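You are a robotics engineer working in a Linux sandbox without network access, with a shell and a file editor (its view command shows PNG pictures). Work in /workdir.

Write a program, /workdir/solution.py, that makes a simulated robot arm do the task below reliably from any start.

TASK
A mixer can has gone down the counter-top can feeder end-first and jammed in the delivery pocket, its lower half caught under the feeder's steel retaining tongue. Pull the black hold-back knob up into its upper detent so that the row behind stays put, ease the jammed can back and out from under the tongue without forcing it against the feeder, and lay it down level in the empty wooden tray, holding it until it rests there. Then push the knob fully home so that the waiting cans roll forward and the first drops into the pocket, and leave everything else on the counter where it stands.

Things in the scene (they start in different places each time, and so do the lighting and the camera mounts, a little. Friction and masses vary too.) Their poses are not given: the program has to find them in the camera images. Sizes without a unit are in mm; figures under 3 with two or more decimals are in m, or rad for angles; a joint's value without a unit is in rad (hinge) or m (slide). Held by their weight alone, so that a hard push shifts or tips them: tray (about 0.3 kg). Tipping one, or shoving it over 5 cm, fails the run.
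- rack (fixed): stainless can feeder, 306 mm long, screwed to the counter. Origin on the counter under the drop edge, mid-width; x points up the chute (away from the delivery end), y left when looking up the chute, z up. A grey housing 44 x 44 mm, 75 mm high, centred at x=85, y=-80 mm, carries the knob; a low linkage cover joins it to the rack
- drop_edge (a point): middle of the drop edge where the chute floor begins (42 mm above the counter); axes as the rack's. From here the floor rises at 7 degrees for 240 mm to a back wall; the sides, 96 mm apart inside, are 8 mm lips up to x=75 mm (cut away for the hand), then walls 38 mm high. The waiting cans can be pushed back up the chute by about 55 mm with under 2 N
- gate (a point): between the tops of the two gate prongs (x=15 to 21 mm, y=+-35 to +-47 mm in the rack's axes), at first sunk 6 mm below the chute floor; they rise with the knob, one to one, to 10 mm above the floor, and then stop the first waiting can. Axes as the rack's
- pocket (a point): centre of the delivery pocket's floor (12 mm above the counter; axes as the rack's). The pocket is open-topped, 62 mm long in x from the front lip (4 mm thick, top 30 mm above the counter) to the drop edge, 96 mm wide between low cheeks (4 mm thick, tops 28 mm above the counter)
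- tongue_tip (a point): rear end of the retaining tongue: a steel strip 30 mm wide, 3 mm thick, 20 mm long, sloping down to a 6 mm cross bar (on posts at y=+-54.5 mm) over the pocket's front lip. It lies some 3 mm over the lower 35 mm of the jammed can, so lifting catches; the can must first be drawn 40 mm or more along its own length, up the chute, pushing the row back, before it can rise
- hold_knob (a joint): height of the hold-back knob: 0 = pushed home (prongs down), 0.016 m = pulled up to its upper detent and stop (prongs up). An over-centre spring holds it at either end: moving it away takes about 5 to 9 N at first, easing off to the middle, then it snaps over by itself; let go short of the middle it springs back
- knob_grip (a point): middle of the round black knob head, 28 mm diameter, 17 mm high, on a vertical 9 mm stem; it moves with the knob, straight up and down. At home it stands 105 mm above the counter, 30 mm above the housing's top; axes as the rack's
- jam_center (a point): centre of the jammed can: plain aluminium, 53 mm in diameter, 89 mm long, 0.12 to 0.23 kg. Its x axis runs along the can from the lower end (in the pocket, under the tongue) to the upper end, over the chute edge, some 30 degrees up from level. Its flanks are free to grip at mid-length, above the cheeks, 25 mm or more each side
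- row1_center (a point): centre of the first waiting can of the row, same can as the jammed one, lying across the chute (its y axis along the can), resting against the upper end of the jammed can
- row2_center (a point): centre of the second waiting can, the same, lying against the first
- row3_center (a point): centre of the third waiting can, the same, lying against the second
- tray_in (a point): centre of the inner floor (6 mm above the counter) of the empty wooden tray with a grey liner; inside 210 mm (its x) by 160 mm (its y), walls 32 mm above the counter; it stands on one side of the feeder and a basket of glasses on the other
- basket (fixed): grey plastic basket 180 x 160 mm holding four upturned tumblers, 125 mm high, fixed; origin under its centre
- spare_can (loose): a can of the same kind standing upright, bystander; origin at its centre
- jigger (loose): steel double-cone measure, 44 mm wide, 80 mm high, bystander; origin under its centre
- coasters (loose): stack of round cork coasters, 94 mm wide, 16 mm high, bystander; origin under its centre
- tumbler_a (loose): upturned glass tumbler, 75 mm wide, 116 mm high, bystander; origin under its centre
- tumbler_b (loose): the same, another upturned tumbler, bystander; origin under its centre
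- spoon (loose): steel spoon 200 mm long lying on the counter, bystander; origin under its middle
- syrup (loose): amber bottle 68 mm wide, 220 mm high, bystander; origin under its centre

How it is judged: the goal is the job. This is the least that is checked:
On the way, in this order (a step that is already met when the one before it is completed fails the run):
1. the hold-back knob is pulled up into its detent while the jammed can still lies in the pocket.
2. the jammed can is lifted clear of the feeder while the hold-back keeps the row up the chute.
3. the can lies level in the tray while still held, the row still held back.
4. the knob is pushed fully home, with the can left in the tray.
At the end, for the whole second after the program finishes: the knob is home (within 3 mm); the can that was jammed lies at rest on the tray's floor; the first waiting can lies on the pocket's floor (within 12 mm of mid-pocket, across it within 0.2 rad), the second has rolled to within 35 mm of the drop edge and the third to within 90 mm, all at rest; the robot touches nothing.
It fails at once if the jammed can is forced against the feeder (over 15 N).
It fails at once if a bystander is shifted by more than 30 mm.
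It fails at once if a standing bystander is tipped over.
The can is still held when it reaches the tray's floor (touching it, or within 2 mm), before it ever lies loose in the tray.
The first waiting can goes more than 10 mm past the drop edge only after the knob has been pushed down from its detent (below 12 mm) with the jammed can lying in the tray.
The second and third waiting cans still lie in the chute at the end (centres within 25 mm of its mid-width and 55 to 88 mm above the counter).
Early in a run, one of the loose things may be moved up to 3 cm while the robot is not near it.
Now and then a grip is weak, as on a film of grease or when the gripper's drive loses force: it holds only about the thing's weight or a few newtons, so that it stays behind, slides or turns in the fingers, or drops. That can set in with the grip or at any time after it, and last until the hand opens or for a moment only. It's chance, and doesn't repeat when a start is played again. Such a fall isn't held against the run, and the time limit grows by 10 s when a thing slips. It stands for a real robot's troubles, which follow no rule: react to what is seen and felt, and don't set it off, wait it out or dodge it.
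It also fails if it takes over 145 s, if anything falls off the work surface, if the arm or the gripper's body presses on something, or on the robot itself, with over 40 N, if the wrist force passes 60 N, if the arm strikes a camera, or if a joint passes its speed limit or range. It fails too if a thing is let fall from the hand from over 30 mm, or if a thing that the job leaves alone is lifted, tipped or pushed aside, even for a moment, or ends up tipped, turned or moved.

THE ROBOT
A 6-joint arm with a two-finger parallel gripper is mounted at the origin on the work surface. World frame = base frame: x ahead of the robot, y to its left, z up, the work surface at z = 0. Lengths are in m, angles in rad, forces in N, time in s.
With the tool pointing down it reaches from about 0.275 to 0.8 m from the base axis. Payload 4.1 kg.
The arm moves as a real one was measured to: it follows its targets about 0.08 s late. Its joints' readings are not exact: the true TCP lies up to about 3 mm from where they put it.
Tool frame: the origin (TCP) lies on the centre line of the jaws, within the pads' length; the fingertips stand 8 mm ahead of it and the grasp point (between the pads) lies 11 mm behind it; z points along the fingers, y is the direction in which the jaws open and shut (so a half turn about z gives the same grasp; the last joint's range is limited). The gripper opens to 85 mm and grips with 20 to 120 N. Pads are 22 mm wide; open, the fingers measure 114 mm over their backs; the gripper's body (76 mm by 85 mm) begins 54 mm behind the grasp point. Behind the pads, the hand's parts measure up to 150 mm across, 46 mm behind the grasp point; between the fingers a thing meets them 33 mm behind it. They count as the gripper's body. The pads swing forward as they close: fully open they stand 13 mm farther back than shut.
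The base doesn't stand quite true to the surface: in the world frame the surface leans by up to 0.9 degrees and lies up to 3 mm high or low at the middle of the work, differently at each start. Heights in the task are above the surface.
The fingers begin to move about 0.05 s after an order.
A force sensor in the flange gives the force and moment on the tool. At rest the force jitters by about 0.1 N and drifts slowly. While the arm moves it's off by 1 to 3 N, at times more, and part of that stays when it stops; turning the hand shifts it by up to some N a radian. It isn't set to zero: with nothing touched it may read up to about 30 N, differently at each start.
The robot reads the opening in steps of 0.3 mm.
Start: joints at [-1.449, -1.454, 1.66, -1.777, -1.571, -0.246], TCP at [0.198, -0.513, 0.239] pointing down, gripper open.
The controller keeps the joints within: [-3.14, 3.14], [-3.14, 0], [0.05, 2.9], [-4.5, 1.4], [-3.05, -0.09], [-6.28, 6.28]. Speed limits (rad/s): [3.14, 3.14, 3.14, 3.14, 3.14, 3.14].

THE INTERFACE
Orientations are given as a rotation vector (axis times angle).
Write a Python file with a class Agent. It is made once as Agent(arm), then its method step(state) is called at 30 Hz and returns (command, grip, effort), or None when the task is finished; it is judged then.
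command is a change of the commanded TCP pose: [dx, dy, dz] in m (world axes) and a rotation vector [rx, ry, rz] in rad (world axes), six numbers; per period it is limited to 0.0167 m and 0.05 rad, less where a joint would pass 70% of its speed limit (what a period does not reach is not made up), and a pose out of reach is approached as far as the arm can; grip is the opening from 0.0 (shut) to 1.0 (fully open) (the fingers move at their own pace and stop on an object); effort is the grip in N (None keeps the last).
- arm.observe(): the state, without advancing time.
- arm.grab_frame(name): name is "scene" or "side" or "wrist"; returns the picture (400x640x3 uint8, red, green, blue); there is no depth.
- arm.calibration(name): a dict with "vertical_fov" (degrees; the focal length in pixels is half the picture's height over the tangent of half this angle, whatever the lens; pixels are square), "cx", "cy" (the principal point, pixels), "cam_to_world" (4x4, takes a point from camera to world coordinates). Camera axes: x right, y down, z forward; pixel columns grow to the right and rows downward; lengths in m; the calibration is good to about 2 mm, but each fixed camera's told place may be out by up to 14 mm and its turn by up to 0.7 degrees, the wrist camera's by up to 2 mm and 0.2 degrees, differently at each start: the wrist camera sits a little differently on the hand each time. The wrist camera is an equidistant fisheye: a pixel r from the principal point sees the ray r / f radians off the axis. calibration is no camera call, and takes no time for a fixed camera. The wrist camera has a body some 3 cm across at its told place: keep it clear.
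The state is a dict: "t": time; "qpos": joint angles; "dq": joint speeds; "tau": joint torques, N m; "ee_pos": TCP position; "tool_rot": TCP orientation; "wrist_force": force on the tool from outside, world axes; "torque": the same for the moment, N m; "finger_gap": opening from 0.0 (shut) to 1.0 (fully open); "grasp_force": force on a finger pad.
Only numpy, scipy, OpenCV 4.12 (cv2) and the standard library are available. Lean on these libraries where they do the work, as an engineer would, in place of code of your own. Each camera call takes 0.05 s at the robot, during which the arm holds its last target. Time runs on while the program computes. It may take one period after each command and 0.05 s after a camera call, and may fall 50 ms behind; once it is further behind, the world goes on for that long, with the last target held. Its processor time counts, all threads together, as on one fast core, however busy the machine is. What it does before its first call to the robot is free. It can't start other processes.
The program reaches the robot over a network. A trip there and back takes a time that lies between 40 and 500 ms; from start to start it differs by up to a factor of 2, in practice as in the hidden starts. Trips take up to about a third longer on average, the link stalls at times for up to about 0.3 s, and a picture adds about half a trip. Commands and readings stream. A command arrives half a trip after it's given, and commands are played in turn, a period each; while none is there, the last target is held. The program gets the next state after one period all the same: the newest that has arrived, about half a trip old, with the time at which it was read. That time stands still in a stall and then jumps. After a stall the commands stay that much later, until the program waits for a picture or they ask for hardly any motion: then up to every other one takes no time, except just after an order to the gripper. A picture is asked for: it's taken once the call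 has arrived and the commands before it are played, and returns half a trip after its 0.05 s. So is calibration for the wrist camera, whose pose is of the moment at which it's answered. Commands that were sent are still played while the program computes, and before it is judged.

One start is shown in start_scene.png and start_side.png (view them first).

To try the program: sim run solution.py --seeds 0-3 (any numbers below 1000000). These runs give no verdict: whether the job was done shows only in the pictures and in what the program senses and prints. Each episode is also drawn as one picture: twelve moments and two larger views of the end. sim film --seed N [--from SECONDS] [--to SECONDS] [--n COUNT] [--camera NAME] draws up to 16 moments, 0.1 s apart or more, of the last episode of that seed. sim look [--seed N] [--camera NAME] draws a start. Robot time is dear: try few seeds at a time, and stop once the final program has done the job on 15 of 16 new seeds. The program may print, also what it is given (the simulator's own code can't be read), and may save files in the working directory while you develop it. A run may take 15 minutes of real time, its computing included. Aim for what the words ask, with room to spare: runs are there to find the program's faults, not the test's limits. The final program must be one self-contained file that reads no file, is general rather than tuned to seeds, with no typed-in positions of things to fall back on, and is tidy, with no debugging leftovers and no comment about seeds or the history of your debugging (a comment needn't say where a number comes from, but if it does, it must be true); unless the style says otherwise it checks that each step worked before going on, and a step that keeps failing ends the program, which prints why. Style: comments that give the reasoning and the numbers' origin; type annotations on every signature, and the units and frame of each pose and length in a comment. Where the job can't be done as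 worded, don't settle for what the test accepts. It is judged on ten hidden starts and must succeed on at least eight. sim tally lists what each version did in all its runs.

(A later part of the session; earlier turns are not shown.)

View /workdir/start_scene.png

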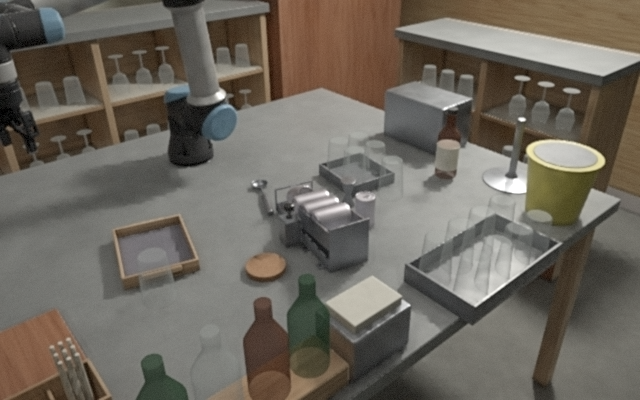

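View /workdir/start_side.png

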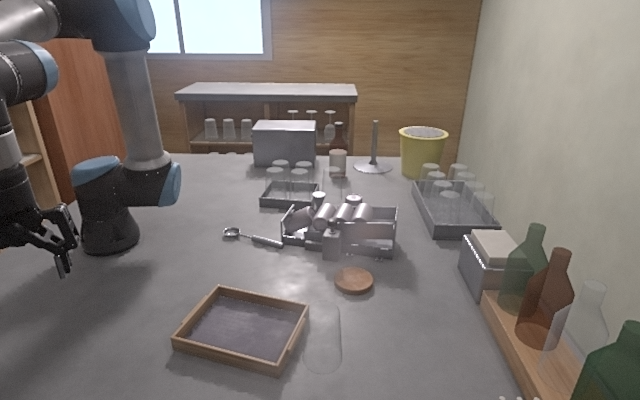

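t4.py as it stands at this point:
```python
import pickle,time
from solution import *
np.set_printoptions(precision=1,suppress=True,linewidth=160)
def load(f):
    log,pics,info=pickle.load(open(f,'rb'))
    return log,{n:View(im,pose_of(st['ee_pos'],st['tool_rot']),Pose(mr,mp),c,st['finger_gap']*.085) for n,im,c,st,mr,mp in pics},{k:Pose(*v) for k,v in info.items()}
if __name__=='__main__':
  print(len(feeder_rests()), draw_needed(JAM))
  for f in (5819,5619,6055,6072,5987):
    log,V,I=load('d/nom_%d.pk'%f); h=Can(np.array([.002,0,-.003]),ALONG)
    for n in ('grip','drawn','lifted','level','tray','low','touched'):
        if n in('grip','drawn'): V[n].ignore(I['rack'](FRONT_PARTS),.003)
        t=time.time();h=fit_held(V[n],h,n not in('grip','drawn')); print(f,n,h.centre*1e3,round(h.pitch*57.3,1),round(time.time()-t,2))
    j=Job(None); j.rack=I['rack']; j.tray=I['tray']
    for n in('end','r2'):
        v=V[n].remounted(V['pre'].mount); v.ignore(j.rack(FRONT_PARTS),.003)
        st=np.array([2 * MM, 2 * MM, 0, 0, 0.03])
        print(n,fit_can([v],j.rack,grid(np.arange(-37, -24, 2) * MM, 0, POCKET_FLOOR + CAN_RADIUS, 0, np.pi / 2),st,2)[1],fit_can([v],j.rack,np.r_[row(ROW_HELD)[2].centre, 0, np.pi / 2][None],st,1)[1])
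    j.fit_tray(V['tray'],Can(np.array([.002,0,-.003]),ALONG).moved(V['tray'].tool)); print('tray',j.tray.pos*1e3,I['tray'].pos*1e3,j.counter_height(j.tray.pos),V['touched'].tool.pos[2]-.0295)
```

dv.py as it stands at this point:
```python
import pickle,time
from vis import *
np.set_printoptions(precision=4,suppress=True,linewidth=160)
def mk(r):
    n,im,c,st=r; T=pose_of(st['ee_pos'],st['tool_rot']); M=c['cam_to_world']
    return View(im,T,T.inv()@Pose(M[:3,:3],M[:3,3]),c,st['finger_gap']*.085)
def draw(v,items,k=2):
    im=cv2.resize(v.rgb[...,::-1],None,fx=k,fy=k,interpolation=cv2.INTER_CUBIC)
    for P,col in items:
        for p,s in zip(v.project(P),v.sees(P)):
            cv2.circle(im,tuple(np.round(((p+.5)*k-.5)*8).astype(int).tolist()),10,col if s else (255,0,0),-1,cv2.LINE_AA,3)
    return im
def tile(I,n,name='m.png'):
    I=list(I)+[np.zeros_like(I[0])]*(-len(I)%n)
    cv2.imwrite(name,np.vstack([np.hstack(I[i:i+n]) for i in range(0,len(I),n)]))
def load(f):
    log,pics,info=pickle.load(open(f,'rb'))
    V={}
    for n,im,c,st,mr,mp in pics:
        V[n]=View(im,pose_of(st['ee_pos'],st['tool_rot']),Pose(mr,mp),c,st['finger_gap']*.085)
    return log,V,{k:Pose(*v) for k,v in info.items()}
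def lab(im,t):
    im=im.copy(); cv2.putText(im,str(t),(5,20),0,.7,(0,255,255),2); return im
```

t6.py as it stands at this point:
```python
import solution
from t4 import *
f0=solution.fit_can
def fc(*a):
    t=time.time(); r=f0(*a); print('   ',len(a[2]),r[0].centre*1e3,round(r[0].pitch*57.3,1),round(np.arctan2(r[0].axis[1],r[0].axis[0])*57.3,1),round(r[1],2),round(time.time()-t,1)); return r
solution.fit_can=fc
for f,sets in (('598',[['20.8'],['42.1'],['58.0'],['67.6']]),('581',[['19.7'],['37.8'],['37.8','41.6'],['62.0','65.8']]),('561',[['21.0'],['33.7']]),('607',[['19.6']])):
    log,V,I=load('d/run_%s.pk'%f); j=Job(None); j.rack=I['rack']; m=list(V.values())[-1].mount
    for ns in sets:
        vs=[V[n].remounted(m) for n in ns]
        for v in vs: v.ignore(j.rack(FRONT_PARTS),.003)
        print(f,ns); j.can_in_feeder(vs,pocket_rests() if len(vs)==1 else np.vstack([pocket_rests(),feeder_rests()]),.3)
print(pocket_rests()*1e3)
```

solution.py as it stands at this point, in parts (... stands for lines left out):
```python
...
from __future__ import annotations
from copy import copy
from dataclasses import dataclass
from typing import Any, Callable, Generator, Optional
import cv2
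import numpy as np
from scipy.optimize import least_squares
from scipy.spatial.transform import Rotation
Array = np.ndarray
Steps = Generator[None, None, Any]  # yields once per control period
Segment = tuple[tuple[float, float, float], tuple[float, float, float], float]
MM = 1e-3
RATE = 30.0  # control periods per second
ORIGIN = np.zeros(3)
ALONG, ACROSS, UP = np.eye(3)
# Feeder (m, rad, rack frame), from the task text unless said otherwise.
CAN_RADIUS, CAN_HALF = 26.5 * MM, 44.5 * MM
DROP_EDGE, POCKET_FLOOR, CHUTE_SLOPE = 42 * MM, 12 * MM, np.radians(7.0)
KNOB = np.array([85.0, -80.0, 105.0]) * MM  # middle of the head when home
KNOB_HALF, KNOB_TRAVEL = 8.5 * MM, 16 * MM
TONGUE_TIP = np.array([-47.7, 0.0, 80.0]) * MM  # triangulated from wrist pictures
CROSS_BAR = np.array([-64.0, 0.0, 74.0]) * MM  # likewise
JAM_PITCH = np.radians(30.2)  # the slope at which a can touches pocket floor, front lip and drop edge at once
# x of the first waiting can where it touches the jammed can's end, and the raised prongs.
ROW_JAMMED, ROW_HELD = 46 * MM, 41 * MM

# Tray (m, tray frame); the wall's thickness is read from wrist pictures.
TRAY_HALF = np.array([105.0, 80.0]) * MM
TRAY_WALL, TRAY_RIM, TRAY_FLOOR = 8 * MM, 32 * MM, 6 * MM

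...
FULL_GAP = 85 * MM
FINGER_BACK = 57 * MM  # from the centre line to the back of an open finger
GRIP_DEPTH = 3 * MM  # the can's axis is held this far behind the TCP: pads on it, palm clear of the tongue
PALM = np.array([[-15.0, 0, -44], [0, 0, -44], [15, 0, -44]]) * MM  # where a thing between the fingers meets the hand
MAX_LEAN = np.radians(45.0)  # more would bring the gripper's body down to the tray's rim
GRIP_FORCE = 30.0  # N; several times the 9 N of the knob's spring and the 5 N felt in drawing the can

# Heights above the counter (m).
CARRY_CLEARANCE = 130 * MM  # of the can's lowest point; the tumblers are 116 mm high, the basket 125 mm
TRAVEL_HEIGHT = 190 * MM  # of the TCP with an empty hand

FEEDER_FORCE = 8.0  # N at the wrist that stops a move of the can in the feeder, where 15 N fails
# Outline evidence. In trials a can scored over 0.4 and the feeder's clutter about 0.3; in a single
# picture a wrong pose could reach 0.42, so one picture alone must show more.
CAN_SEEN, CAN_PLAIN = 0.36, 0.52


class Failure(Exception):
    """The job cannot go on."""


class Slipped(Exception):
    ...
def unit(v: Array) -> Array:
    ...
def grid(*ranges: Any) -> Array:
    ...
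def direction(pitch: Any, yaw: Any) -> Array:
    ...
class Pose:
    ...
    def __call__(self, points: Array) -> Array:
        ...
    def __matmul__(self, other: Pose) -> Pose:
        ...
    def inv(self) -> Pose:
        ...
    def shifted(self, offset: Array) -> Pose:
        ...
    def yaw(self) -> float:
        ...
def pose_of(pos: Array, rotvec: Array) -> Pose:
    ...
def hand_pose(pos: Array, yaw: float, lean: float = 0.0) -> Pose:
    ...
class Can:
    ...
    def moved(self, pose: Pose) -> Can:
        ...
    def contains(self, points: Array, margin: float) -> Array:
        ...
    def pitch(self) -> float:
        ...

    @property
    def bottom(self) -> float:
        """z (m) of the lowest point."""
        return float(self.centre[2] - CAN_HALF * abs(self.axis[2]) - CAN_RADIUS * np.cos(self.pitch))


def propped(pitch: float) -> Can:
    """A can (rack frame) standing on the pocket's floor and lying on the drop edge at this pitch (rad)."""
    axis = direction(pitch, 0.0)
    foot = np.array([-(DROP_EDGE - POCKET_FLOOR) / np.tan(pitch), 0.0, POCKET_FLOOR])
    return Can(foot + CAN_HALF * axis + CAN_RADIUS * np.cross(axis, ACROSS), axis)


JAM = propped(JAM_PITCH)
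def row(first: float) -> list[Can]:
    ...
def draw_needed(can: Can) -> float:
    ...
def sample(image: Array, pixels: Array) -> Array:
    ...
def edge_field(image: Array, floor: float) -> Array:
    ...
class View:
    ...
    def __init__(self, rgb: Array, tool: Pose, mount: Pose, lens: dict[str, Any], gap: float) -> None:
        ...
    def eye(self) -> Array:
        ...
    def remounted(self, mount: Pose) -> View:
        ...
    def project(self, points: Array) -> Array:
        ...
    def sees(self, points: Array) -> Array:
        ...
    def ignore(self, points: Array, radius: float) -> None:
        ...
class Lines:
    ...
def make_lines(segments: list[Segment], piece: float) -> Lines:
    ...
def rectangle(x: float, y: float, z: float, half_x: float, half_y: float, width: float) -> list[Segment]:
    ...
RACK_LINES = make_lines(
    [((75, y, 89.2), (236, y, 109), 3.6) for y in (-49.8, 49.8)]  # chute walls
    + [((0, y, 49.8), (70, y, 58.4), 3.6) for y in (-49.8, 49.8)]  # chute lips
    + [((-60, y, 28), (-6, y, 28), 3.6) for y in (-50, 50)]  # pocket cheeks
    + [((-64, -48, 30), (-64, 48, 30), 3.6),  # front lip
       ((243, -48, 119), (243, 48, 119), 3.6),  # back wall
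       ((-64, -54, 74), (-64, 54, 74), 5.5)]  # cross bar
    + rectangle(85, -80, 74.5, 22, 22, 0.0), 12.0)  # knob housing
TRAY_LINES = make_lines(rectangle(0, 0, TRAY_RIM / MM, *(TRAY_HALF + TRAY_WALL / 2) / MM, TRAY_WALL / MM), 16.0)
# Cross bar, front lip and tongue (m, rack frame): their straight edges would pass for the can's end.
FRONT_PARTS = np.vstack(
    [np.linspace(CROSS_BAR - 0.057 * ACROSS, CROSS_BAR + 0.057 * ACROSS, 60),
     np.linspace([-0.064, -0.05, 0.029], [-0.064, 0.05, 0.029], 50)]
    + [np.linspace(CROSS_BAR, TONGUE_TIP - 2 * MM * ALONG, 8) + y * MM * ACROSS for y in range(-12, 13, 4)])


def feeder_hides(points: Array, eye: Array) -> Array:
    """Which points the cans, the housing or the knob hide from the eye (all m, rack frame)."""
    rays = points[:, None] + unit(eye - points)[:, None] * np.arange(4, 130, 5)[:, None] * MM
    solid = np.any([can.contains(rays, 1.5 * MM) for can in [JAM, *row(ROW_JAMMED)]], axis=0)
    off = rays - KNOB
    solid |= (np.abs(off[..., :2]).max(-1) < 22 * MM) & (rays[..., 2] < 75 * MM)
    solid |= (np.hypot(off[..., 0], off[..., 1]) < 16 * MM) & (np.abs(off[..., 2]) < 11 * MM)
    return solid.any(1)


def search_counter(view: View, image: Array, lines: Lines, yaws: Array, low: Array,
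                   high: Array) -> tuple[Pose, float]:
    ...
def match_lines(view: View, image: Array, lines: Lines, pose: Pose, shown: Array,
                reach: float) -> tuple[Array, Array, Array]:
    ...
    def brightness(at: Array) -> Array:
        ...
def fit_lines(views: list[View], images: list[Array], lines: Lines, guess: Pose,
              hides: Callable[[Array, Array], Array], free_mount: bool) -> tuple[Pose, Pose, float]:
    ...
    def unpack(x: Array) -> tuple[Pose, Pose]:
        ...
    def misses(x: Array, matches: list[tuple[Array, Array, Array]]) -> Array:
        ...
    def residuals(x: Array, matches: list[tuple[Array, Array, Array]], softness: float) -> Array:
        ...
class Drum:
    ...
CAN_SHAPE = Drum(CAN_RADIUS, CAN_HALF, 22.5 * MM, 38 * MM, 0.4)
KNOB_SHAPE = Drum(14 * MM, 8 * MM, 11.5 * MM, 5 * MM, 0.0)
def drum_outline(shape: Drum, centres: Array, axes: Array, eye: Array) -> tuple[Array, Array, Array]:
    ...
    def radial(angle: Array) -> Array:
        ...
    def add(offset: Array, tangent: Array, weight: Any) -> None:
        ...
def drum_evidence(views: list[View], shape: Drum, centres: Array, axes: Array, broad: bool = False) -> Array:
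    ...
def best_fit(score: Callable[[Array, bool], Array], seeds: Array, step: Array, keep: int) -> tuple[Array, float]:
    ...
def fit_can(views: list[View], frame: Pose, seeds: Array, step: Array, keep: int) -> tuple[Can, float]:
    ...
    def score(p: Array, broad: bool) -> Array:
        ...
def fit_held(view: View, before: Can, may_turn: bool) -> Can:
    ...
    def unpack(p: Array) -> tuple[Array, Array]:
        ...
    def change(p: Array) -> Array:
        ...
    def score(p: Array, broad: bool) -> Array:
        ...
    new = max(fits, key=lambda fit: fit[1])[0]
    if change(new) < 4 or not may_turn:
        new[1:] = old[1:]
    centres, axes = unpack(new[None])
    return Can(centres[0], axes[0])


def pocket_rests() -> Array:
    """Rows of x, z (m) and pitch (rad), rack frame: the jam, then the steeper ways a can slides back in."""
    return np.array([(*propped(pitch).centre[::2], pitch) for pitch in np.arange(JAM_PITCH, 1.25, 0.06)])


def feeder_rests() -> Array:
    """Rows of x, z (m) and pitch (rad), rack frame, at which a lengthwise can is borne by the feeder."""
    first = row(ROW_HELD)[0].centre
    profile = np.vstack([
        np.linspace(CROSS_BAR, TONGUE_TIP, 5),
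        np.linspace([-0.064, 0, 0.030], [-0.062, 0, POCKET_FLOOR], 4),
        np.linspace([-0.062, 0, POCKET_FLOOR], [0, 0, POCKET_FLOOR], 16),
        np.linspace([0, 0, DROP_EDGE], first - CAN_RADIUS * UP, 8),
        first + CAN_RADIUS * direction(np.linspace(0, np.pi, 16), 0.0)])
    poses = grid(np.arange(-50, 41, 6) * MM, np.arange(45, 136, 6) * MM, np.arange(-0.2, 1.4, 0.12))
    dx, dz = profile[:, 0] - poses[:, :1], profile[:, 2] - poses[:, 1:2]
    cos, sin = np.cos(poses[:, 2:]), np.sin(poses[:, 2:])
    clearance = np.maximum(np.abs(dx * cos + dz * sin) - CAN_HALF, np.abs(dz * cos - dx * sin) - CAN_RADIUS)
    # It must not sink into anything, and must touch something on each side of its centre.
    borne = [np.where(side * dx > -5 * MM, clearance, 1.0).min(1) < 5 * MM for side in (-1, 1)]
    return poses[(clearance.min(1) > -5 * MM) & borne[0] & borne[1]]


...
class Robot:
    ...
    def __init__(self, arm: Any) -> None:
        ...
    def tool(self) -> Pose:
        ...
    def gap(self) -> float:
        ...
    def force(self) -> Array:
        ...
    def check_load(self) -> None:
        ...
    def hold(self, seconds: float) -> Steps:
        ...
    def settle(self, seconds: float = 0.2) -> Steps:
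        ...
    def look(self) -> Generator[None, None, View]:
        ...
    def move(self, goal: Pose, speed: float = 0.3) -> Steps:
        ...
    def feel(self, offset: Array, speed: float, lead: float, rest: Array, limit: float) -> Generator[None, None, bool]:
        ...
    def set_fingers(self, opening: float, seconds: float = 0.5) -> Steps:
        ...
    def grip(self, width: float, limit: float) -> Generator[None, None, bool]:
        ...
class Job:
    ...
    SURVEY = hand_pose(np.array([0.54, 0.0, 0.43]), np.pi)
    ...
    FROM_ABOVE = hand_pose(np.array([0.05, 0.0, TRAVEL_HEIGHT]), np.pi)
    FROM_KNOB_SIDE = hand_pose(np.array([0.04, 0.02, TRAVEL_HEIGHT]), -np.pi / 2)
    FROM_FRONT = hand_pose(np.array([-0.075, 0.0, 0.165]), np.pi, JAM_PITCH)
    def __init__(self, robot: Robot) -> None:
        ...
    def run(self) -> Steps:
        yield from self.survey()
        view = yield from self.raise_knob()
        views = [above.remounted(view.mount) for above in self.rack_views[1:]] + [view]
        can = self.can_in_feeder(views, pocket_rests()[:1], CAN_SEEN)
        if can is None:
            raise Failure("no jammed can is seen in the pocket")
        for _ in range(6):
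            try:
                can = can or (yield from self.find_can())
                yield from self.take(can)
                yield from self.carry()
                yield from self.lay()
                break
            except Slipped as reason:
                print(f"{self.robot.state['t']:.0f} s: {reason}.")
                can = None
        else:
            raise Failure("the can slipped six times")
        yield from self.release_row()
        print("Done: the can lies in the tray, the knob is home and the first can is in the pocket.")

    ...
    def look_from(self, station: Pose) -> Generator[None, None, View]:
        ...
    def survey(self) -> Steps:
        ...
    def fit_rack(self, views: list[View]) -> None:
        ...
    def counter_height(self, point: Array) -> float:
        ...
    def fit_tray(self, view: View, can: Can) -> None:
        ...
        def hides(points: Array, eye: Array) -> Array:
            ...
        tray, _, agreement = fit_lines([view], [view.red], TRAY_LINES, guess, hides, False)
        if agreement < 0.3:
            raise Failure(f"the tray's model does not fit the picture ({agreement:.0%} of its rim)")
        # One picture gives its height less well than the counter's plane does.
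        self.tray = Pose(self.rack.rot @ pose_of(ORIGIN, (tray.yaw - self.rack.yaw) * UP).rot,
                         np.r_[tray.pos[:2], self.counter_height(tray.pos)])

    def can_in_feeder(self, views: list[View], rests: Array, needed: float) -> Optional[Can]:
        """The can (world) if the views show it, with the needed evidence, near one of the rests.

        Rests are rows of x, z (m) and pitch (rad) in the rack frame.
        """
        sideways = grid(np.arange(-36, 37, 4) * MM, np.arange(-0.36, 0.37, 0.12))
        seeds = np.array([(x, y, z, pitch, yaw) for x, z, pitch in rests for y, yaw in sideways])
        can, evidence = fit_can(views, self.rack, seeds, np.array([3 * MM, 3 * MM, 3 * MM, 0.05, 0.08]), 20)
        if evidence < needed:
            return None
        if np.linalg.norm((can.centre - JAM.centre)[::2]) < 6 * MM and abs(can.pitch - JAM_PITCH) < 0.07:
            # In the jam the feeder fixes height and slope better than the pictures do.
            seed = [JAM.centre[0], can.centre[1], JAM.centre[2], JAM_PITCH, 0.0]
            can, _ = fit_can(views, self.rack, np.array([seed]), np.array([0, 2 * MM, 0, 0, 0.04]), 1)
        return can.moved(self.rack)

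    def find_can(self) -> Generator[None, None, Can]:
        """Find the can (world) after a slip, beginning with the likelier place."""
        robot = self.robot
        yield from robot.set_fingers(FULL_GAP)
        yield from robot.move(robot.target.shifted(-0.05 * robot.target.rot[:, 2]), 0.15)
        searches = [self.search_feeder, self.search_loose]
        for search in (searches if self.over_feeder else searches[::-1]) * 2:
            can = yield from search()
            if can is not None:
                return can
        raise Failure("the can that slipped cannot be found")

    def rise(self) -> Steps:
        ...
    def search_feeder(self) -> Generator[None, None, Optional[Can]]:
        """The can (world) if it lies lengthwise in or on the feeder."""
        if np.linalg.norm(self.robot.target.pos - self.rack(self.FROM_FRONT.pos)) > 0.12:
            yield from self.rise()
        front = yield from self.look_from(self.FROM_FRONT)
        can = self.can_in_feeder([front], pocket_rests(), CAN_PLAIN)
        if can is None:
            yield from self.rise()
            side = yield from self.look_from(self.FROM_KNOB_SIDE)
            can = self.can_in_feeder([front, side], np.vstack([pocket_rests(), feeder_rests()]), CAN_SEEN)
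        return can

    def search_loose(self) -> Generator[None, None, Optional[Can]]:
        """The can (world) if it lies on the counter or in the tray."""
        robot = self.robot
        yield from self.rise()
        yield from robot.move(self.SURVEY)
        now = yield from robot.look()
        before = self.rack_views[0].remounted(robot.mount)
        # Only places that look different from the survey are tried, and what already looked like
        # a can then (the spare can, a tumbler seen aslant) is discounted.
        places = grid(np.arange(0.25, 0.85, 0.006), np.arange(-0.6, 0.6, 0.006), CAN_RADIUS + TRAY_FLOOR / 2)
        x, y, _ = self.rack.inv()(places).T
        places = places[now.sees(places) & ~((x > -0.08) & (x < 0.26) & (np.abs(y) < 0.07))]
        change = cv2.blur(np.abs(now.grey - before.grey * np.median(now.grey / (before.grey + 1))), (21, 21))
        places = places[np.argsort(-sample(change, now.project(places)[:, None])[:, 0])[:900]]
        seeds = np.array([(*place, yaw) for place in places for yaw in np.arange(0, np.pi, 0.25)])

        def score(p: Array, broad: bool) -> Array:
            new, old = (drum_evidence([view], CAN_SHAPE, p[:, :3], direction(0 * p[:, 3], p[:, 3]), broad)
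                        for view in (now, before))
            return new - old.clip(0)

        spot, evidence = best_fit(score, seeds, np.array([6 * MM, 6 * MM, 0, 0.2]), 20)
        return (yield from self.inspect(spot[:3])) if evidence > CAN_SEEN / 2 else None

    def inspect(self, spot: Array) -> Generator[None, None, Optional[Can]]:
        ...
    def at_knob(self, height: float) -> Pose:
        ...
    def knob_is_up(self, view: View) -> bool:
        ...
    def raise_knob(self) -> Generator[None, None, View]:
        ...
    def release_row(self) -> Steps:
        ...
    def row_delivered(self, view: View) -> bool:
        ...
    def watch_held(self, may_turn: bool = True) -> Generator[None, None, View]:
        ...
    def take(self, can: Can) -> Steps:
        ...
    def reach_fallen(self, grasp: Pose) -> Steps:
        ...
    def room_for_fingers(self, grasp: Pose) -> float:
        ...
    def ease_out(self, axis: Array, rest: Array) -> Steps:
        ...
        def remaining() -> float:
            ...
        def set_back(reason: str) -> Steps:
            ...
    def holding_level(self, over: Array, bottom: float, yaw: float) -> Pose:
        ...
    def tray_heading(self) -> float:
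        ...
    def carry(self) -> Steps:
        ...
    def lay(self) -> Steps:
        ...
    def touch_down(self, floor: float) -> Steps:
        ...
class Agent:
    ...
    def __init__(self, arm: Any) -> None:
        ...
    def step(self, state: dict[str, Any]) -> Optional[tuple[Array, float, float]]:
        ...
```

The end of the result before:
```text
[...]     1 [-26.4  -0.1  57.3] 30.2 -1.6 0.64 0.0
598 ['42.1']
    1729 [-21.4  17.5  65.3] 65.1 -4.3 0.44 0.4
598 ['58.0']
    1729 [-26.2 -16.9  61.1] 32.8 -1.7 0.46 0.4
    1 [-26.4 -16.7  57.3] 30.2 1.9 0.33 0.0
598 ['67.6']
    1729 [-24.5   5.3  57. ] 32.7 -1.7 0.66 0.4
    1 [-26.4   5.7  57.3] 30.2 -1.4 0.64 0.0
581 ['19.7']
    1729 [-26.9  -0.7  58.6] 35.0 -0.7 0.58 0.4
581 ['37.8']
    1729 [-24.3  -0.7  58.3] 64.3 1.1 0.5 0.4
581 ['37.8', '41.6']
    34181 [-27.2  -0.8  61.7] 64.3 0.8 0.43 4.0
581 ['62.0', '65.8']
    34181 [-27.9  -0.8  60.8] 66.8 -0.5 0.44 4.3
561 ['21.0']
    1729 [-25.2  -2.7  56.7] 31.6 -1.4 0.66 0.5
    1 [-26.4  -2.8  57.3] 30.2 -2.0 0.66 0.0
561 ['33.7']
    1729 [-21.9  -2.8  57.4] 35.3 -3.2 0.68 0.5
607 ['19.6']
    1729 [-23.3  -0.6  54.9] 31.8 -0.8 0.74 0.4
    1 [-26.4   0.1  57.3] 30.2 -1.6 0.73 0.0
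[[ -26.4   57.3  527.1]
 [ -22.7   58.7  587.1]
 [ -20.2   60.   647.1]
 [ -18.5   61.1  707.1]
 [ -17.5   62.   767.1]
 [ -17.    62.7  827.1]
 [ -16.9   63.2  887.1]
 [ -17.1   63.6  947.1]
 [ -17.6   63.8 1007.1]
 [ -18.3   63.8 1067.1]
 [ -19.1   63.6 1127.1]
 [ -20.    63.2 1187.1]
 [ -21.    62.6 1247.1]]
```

```bash
cd /workdir; cat > t7.py <<'E'
from t4 import *
from dv import draw,tile
log,V,I=load('d/run_598.pk'); r=I['rack']; T=[]
for n,y in (('42.1',0),('58.0',.018),('20.8',0)):
    v=V[n].remounted(V['67.6'].mount); v.ignore(r(FRONT_PARTS),.003)
    seeds=np.array([(x,y+dy,z,p,yw) for x,z,p in pocket_rests() for dy in(-.004,-.002,0,.002,.004) for yw in (-.1,0,.1)])
    c,e=fit_can([v],r,seeds,np.array([.002,.001,.002,.04,.05]),20); print(c.centre*1e3,c.pitch*57.3,c.axis,e)
    w=c.moved(r); print('broad',drum_evidence([v],CAN_SHAPE,w.centre[None],w.axis[None],True))
    P,_,W=drum_outline(CAN_SHAPE,w.centre[None],w.axis[None],v.eye)
    T.append(draw(v,[(P[W>.5],(0,0,255))],4)[350:1100,950:1550])
tile(T,3)
E
python3 t7.py
```

View /workdir/m.png

```text
[-19.3755  -1.0947  59.8262] 57.18848745289883 [0.5417 0.0156 0.8404] 0.45661406298750123
broad [0.2505]
[-25.8712  15.8133  67.6483] 62.66748603835729 [ 0.4591 -0.0114  0.8883] 0.4100150120480845
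broad [0.291]
[-25.0431  -0.1097  57.6817] 31.63883142731377 [ 0.8512 -0.0169  0.5245] 0.6763697156894238
broad [0.4522]
```

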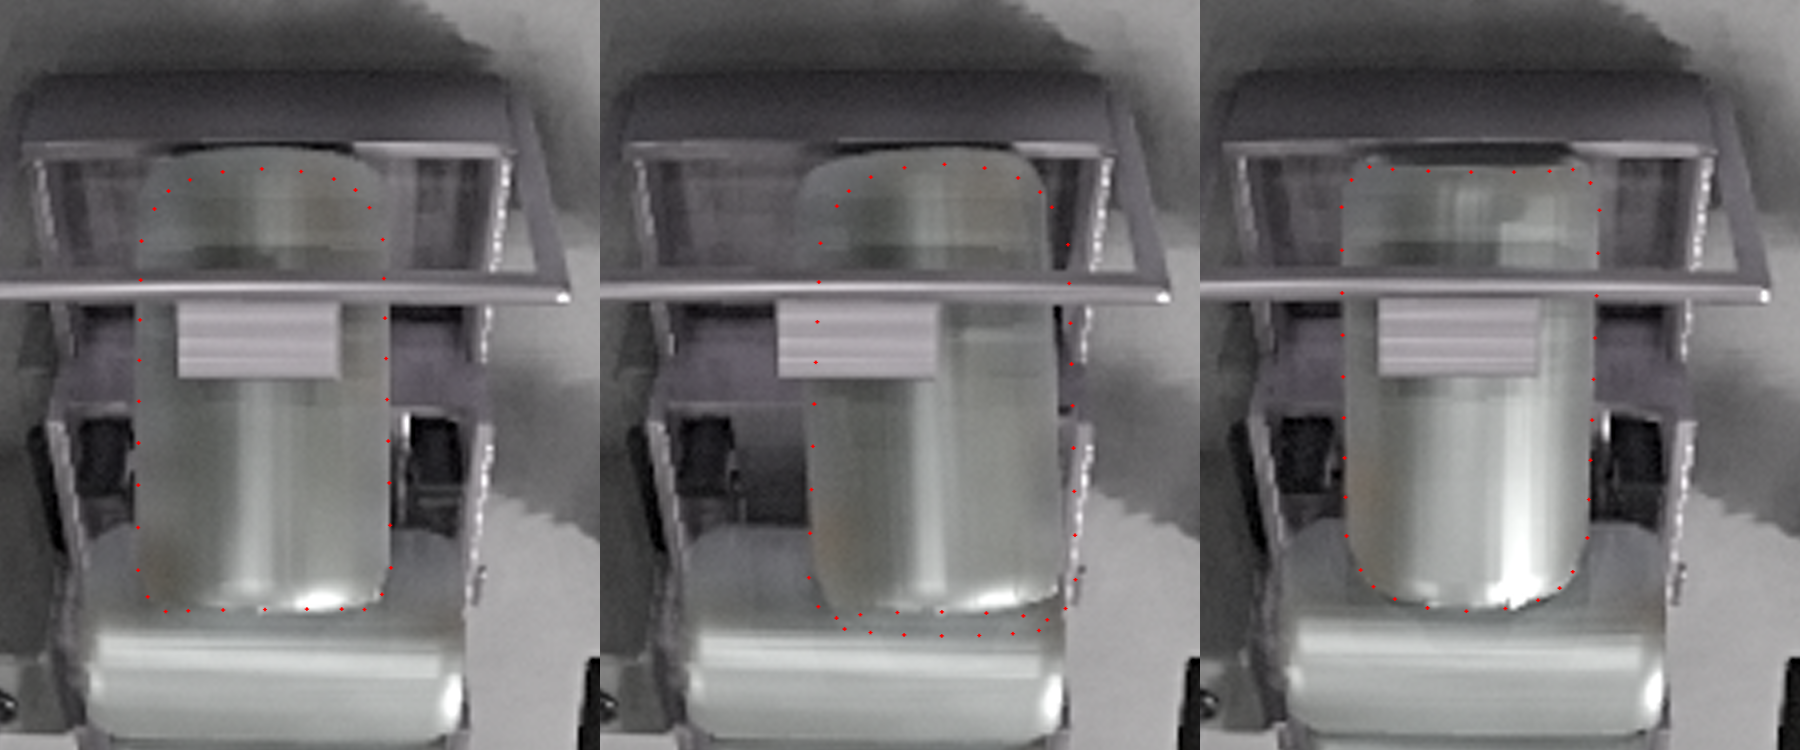

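```bash
cd /workdir; cat > ed.py <<'E'
s=open('solution.py').read()
def rep(a,b):
    global s
    assert s.count(a)==1,(s.count(a),a); s=s.replace(a,b)
def between(a,b,new):
    global s
    i=s.index(a); j=s.index(b,i); s=s[:i]+new+s[j:]
def save(): open('solution.py','w').write(s)
E
python3 - <<'E'
from ed import *
between("def propped","def row(","JAM = Can(JAM_CENTRE, direction(JAM_PITCH, 0.0))  # rack frame\n\n\n")
rep("JAM_PITCH = np.radians(30.2)  # the slope at which a can touches pocket floor, front lip and drop edge at once\n",
"""# The one pose in which a can touches the pocket's floor, the front lip and the drop edge.
JAM_CENTRE, JAM_PITCH = np.array([-26.3, 0.0, 57.2]) * MM, np.radians(30.2)
""")
between("def pocket_rests","def feeder_rests","")
between("# Cross bar, front lip and tongue","def feeder_hides",'''# Points (m, rack frame) along the parts round the pocket whose straight edges would pass for the can's.
FRONT_PARTS = np.vstack(
    [np.linspace(CROSS_BAR - 0.057 * ACROSS, CROSS_BAR + 0.057 * ACROSS, 60),
     np.linspace([-0.064, -0.05, 0.029], [-0.064, 0.05, 0.029], 50)]  # front lip
    + [np.linspace(CROSS_BAR, TONGUE_TIP - 2 * MM * ALONG, 8) + y * MM * ACROSS for y in range(-12, 13, 4)]
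    + [np.linspace([-0.062, y, z], [0, y, z], 30) for y in (-0.049, 0.049) for z in (0.014, 0.027)]  # cheeks
    + [np.linspace([0, y, 0.048], [0.04, y, 0.053], 20) for y in (-0.049, 0.049)])  # chute lips


''')
between("    def can_in_feeder","    def find_can",'''    def jammed_can(self, views: list[View]) -> tuple[Can, float]:
        """The can (rack frame) and its evidence if it lies in the jam, which fixes its height and slope."""
        seeds = grid(JAM_CENTRE[0], np.arange(-10, 11, 2) * MM, JAM_CENTRE[2], JAM_PITCH, [-0.08, 0, 0.08])
        return fit_can(views, self.rack, seeds, np.array([0, 2 * MM, 0, 0, 0.05]), 4)

''')
rep('''        can = self.can_in_feeder(views, pocket_rests()[:1], CAN_SEEN)
        if can is None:
            raise Failure("no jammed can is seen in the pocket")
''','''        jammed, evidence = self.jammed_can(views)
        can = jammed.moved(self.rack) if evidence > CAN_SEEN else None
''')
between("        if np.linalg.norm(self.robot.target.pos - self.rack(self.FROM_FRONT.pos))","    def search_loose",'''        yield from self.rise()
        seeds = np.array([(x, y, z, pitch, yaw) for x, z, pitch in feeder_rests()
                          for y, yaw in grid(np.arange(-32, 33, 4) * MM, np.arange(-0.3, 0.31, 0.15))])
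        views = [(yield from self.look_from(self.FROM_ABOVE))]
        for station, needed in ((self.FROM_FRONT, CAN_PLAIN), (self.FROM_KNOB_SIDE, CAN_SEEN)):
            views.append((yield from self.look_from(station)))
            can, evidence = fit_can(views, self.rack, seeds, np.array([4 * MM, 3 * MM, 4 * MM, 0.07, 0.08]), 40)
            jammed, jam_evidence = self.jammed_can(views)
            if evidence > needed:  # the free fit always gains a little from its extra freedoms
                return (jammed if jam_evidence > evidence - 0.04 else can).moved(self.rack)
            if evidence < CAN_SEEN - 0.05:
                break
        return None

''')
rep('''# Outline evidence. In trials a can scored over 0.4 and the feeder's clutter about 0.3; in a single
# picture a wrong pose could reach 0.42, so one picture alone must show more.
CAN_SEEN, CAN_PLAIN = 0.36, 0.52
''','''# Outline evidence: in trials a can scored over 0.4 and the feeder's clutter about 0.3.
# Below the second figure, a can in the feeder is looked at from one more side.
CAN_SEEN, CAN_PLAIN = 0.36, 0.44
''')
save()
E
cat > t6.py <<'E'
from t4 import *
seeds = np.array([(x, y, z, pitch, yaw) for x, z, pitch in feeder_rests() for y, yaw in grid(np.arange(-32, 33, 4) * MM, np.arange(-0.3, 0.31, 0.15))])
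for f,sets in (('598',[['7.8','20.8'],['42.1'],['58.0'],['67.6']]),('581',[['7.0','19.7'],['37.8'],['37.8','41.6']]),('561',[['7.8','21.0'],['33.7']])):
    log,V,I=load('d/run_%s.pk'%f); j=Job(None); j.rack=I['rack']; m=list(V.values())[-1].mount
    for ns in sets:
        vs=[V[min(V,key=lambda k:abs(float(k)-float(n)))].remounted(m) for n in ns]
        for v in vs: v.ignore(j.rack(FRONT_PARTS),.003)
        t=time.time();r=fit_can(vs,j.rack,seeds,np.array([4 * MM, 3 * MM, 4 * MM, 0.07, 0.08]), 40)
        print(f,ns,len(seeds),r[0].centre*1e3,round(r[0].pitch*57.3,1),round(np.arctan2(r[0].axis[1],r[0].axis[0])*57.3,1),round(r[1],2),round(time.time()-t,1),round(j.jammed_can(vs)[1],2))
E
python3 t6.py; python3 t4.py | grep -E "grip|drawn|end|r2"
```

```text
598 ['7.8', '20.8'] 20740 [-26.    0.5  58.1] 30.5 -1.9 0.61 5.3 0.59
598 ['42.1'] 20740 [-29.2  -0.8  63. ] 47.2 0.4 0.52 3.0 0.33
598 ['58.0'] 20740 [-29.2 -18.4  66.1] 34.6 -1.1 0.45 3.2 0.32
598 ['67.6'] 20740 [-23.7   5.7  56.1] 32.7 -1.5 0.66 3.2 0.64
581 ['7.0', '19.7'] 20740 [-25.4  -0.5  57.4] 32.1 0.0 0.52 3.7 0.51
581 ['37.8'] 20740 [-26.2  -0.9  59.9] 62.6 1.3 0.52 1.9 0.27
581 ['37.8', '41.6'] 20740 [-27.3  -0.6  61.2] 64.3 0.8 0.41 4.2 0.11
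561 ['7.8', '21.0'] 20740 [-26.2  -2.4  57.6] 29.7 -1.4 0.61 4.2 0.61
561 ['33.7'] 20740 [-23.7  -2.6  58.6] 34.8 -3.2 0.68 2.3 0.53
5819 grip [ 1.7  0.  -3. ] 0.0 0.33
5819 drawn [40.4  0.  -3. ] 0.0 0.36
end 0.5484334583046161 0.0777514864444455
r2 0.2770092737070823 0.7030856684967071
5619 grip [ 2.7  0.  -3. ] 0.0 0.28
5619 drawn [39.1  0.  -3. ] 0.0 0.26
end 0.5586780574124679 0.05583693777690505
r2 0.3280656436578752 0.4992476838985915
6055 grip [ 3.3  0.  -3. ] 0.0 0.28
6055 drawn [ 3.5  0.  -3. ] 0.0 0.29
end 0.5046387685828824 0.024893232810702492
r2 0.24494685000359964 0.5072349774514802
6072 grip [ 2.1  0.  -3. ] 0.0 0.26
6072 drawn [38.3  0.  -3. ] 0.0 0.26
end 0.4843712387878062 0.055038423936927545
r2 0.2934701392329176 0.5929030747089055
5987 grip [ 2.3  0.  -3. ] 0.0 0.28
5987 drawn [ 2.4  0.  -3. ] 0.0 0.28
end 0.5681417612861469 -0.00692577049890982
r2 0.3205790535169162 0.6472443286367418
```

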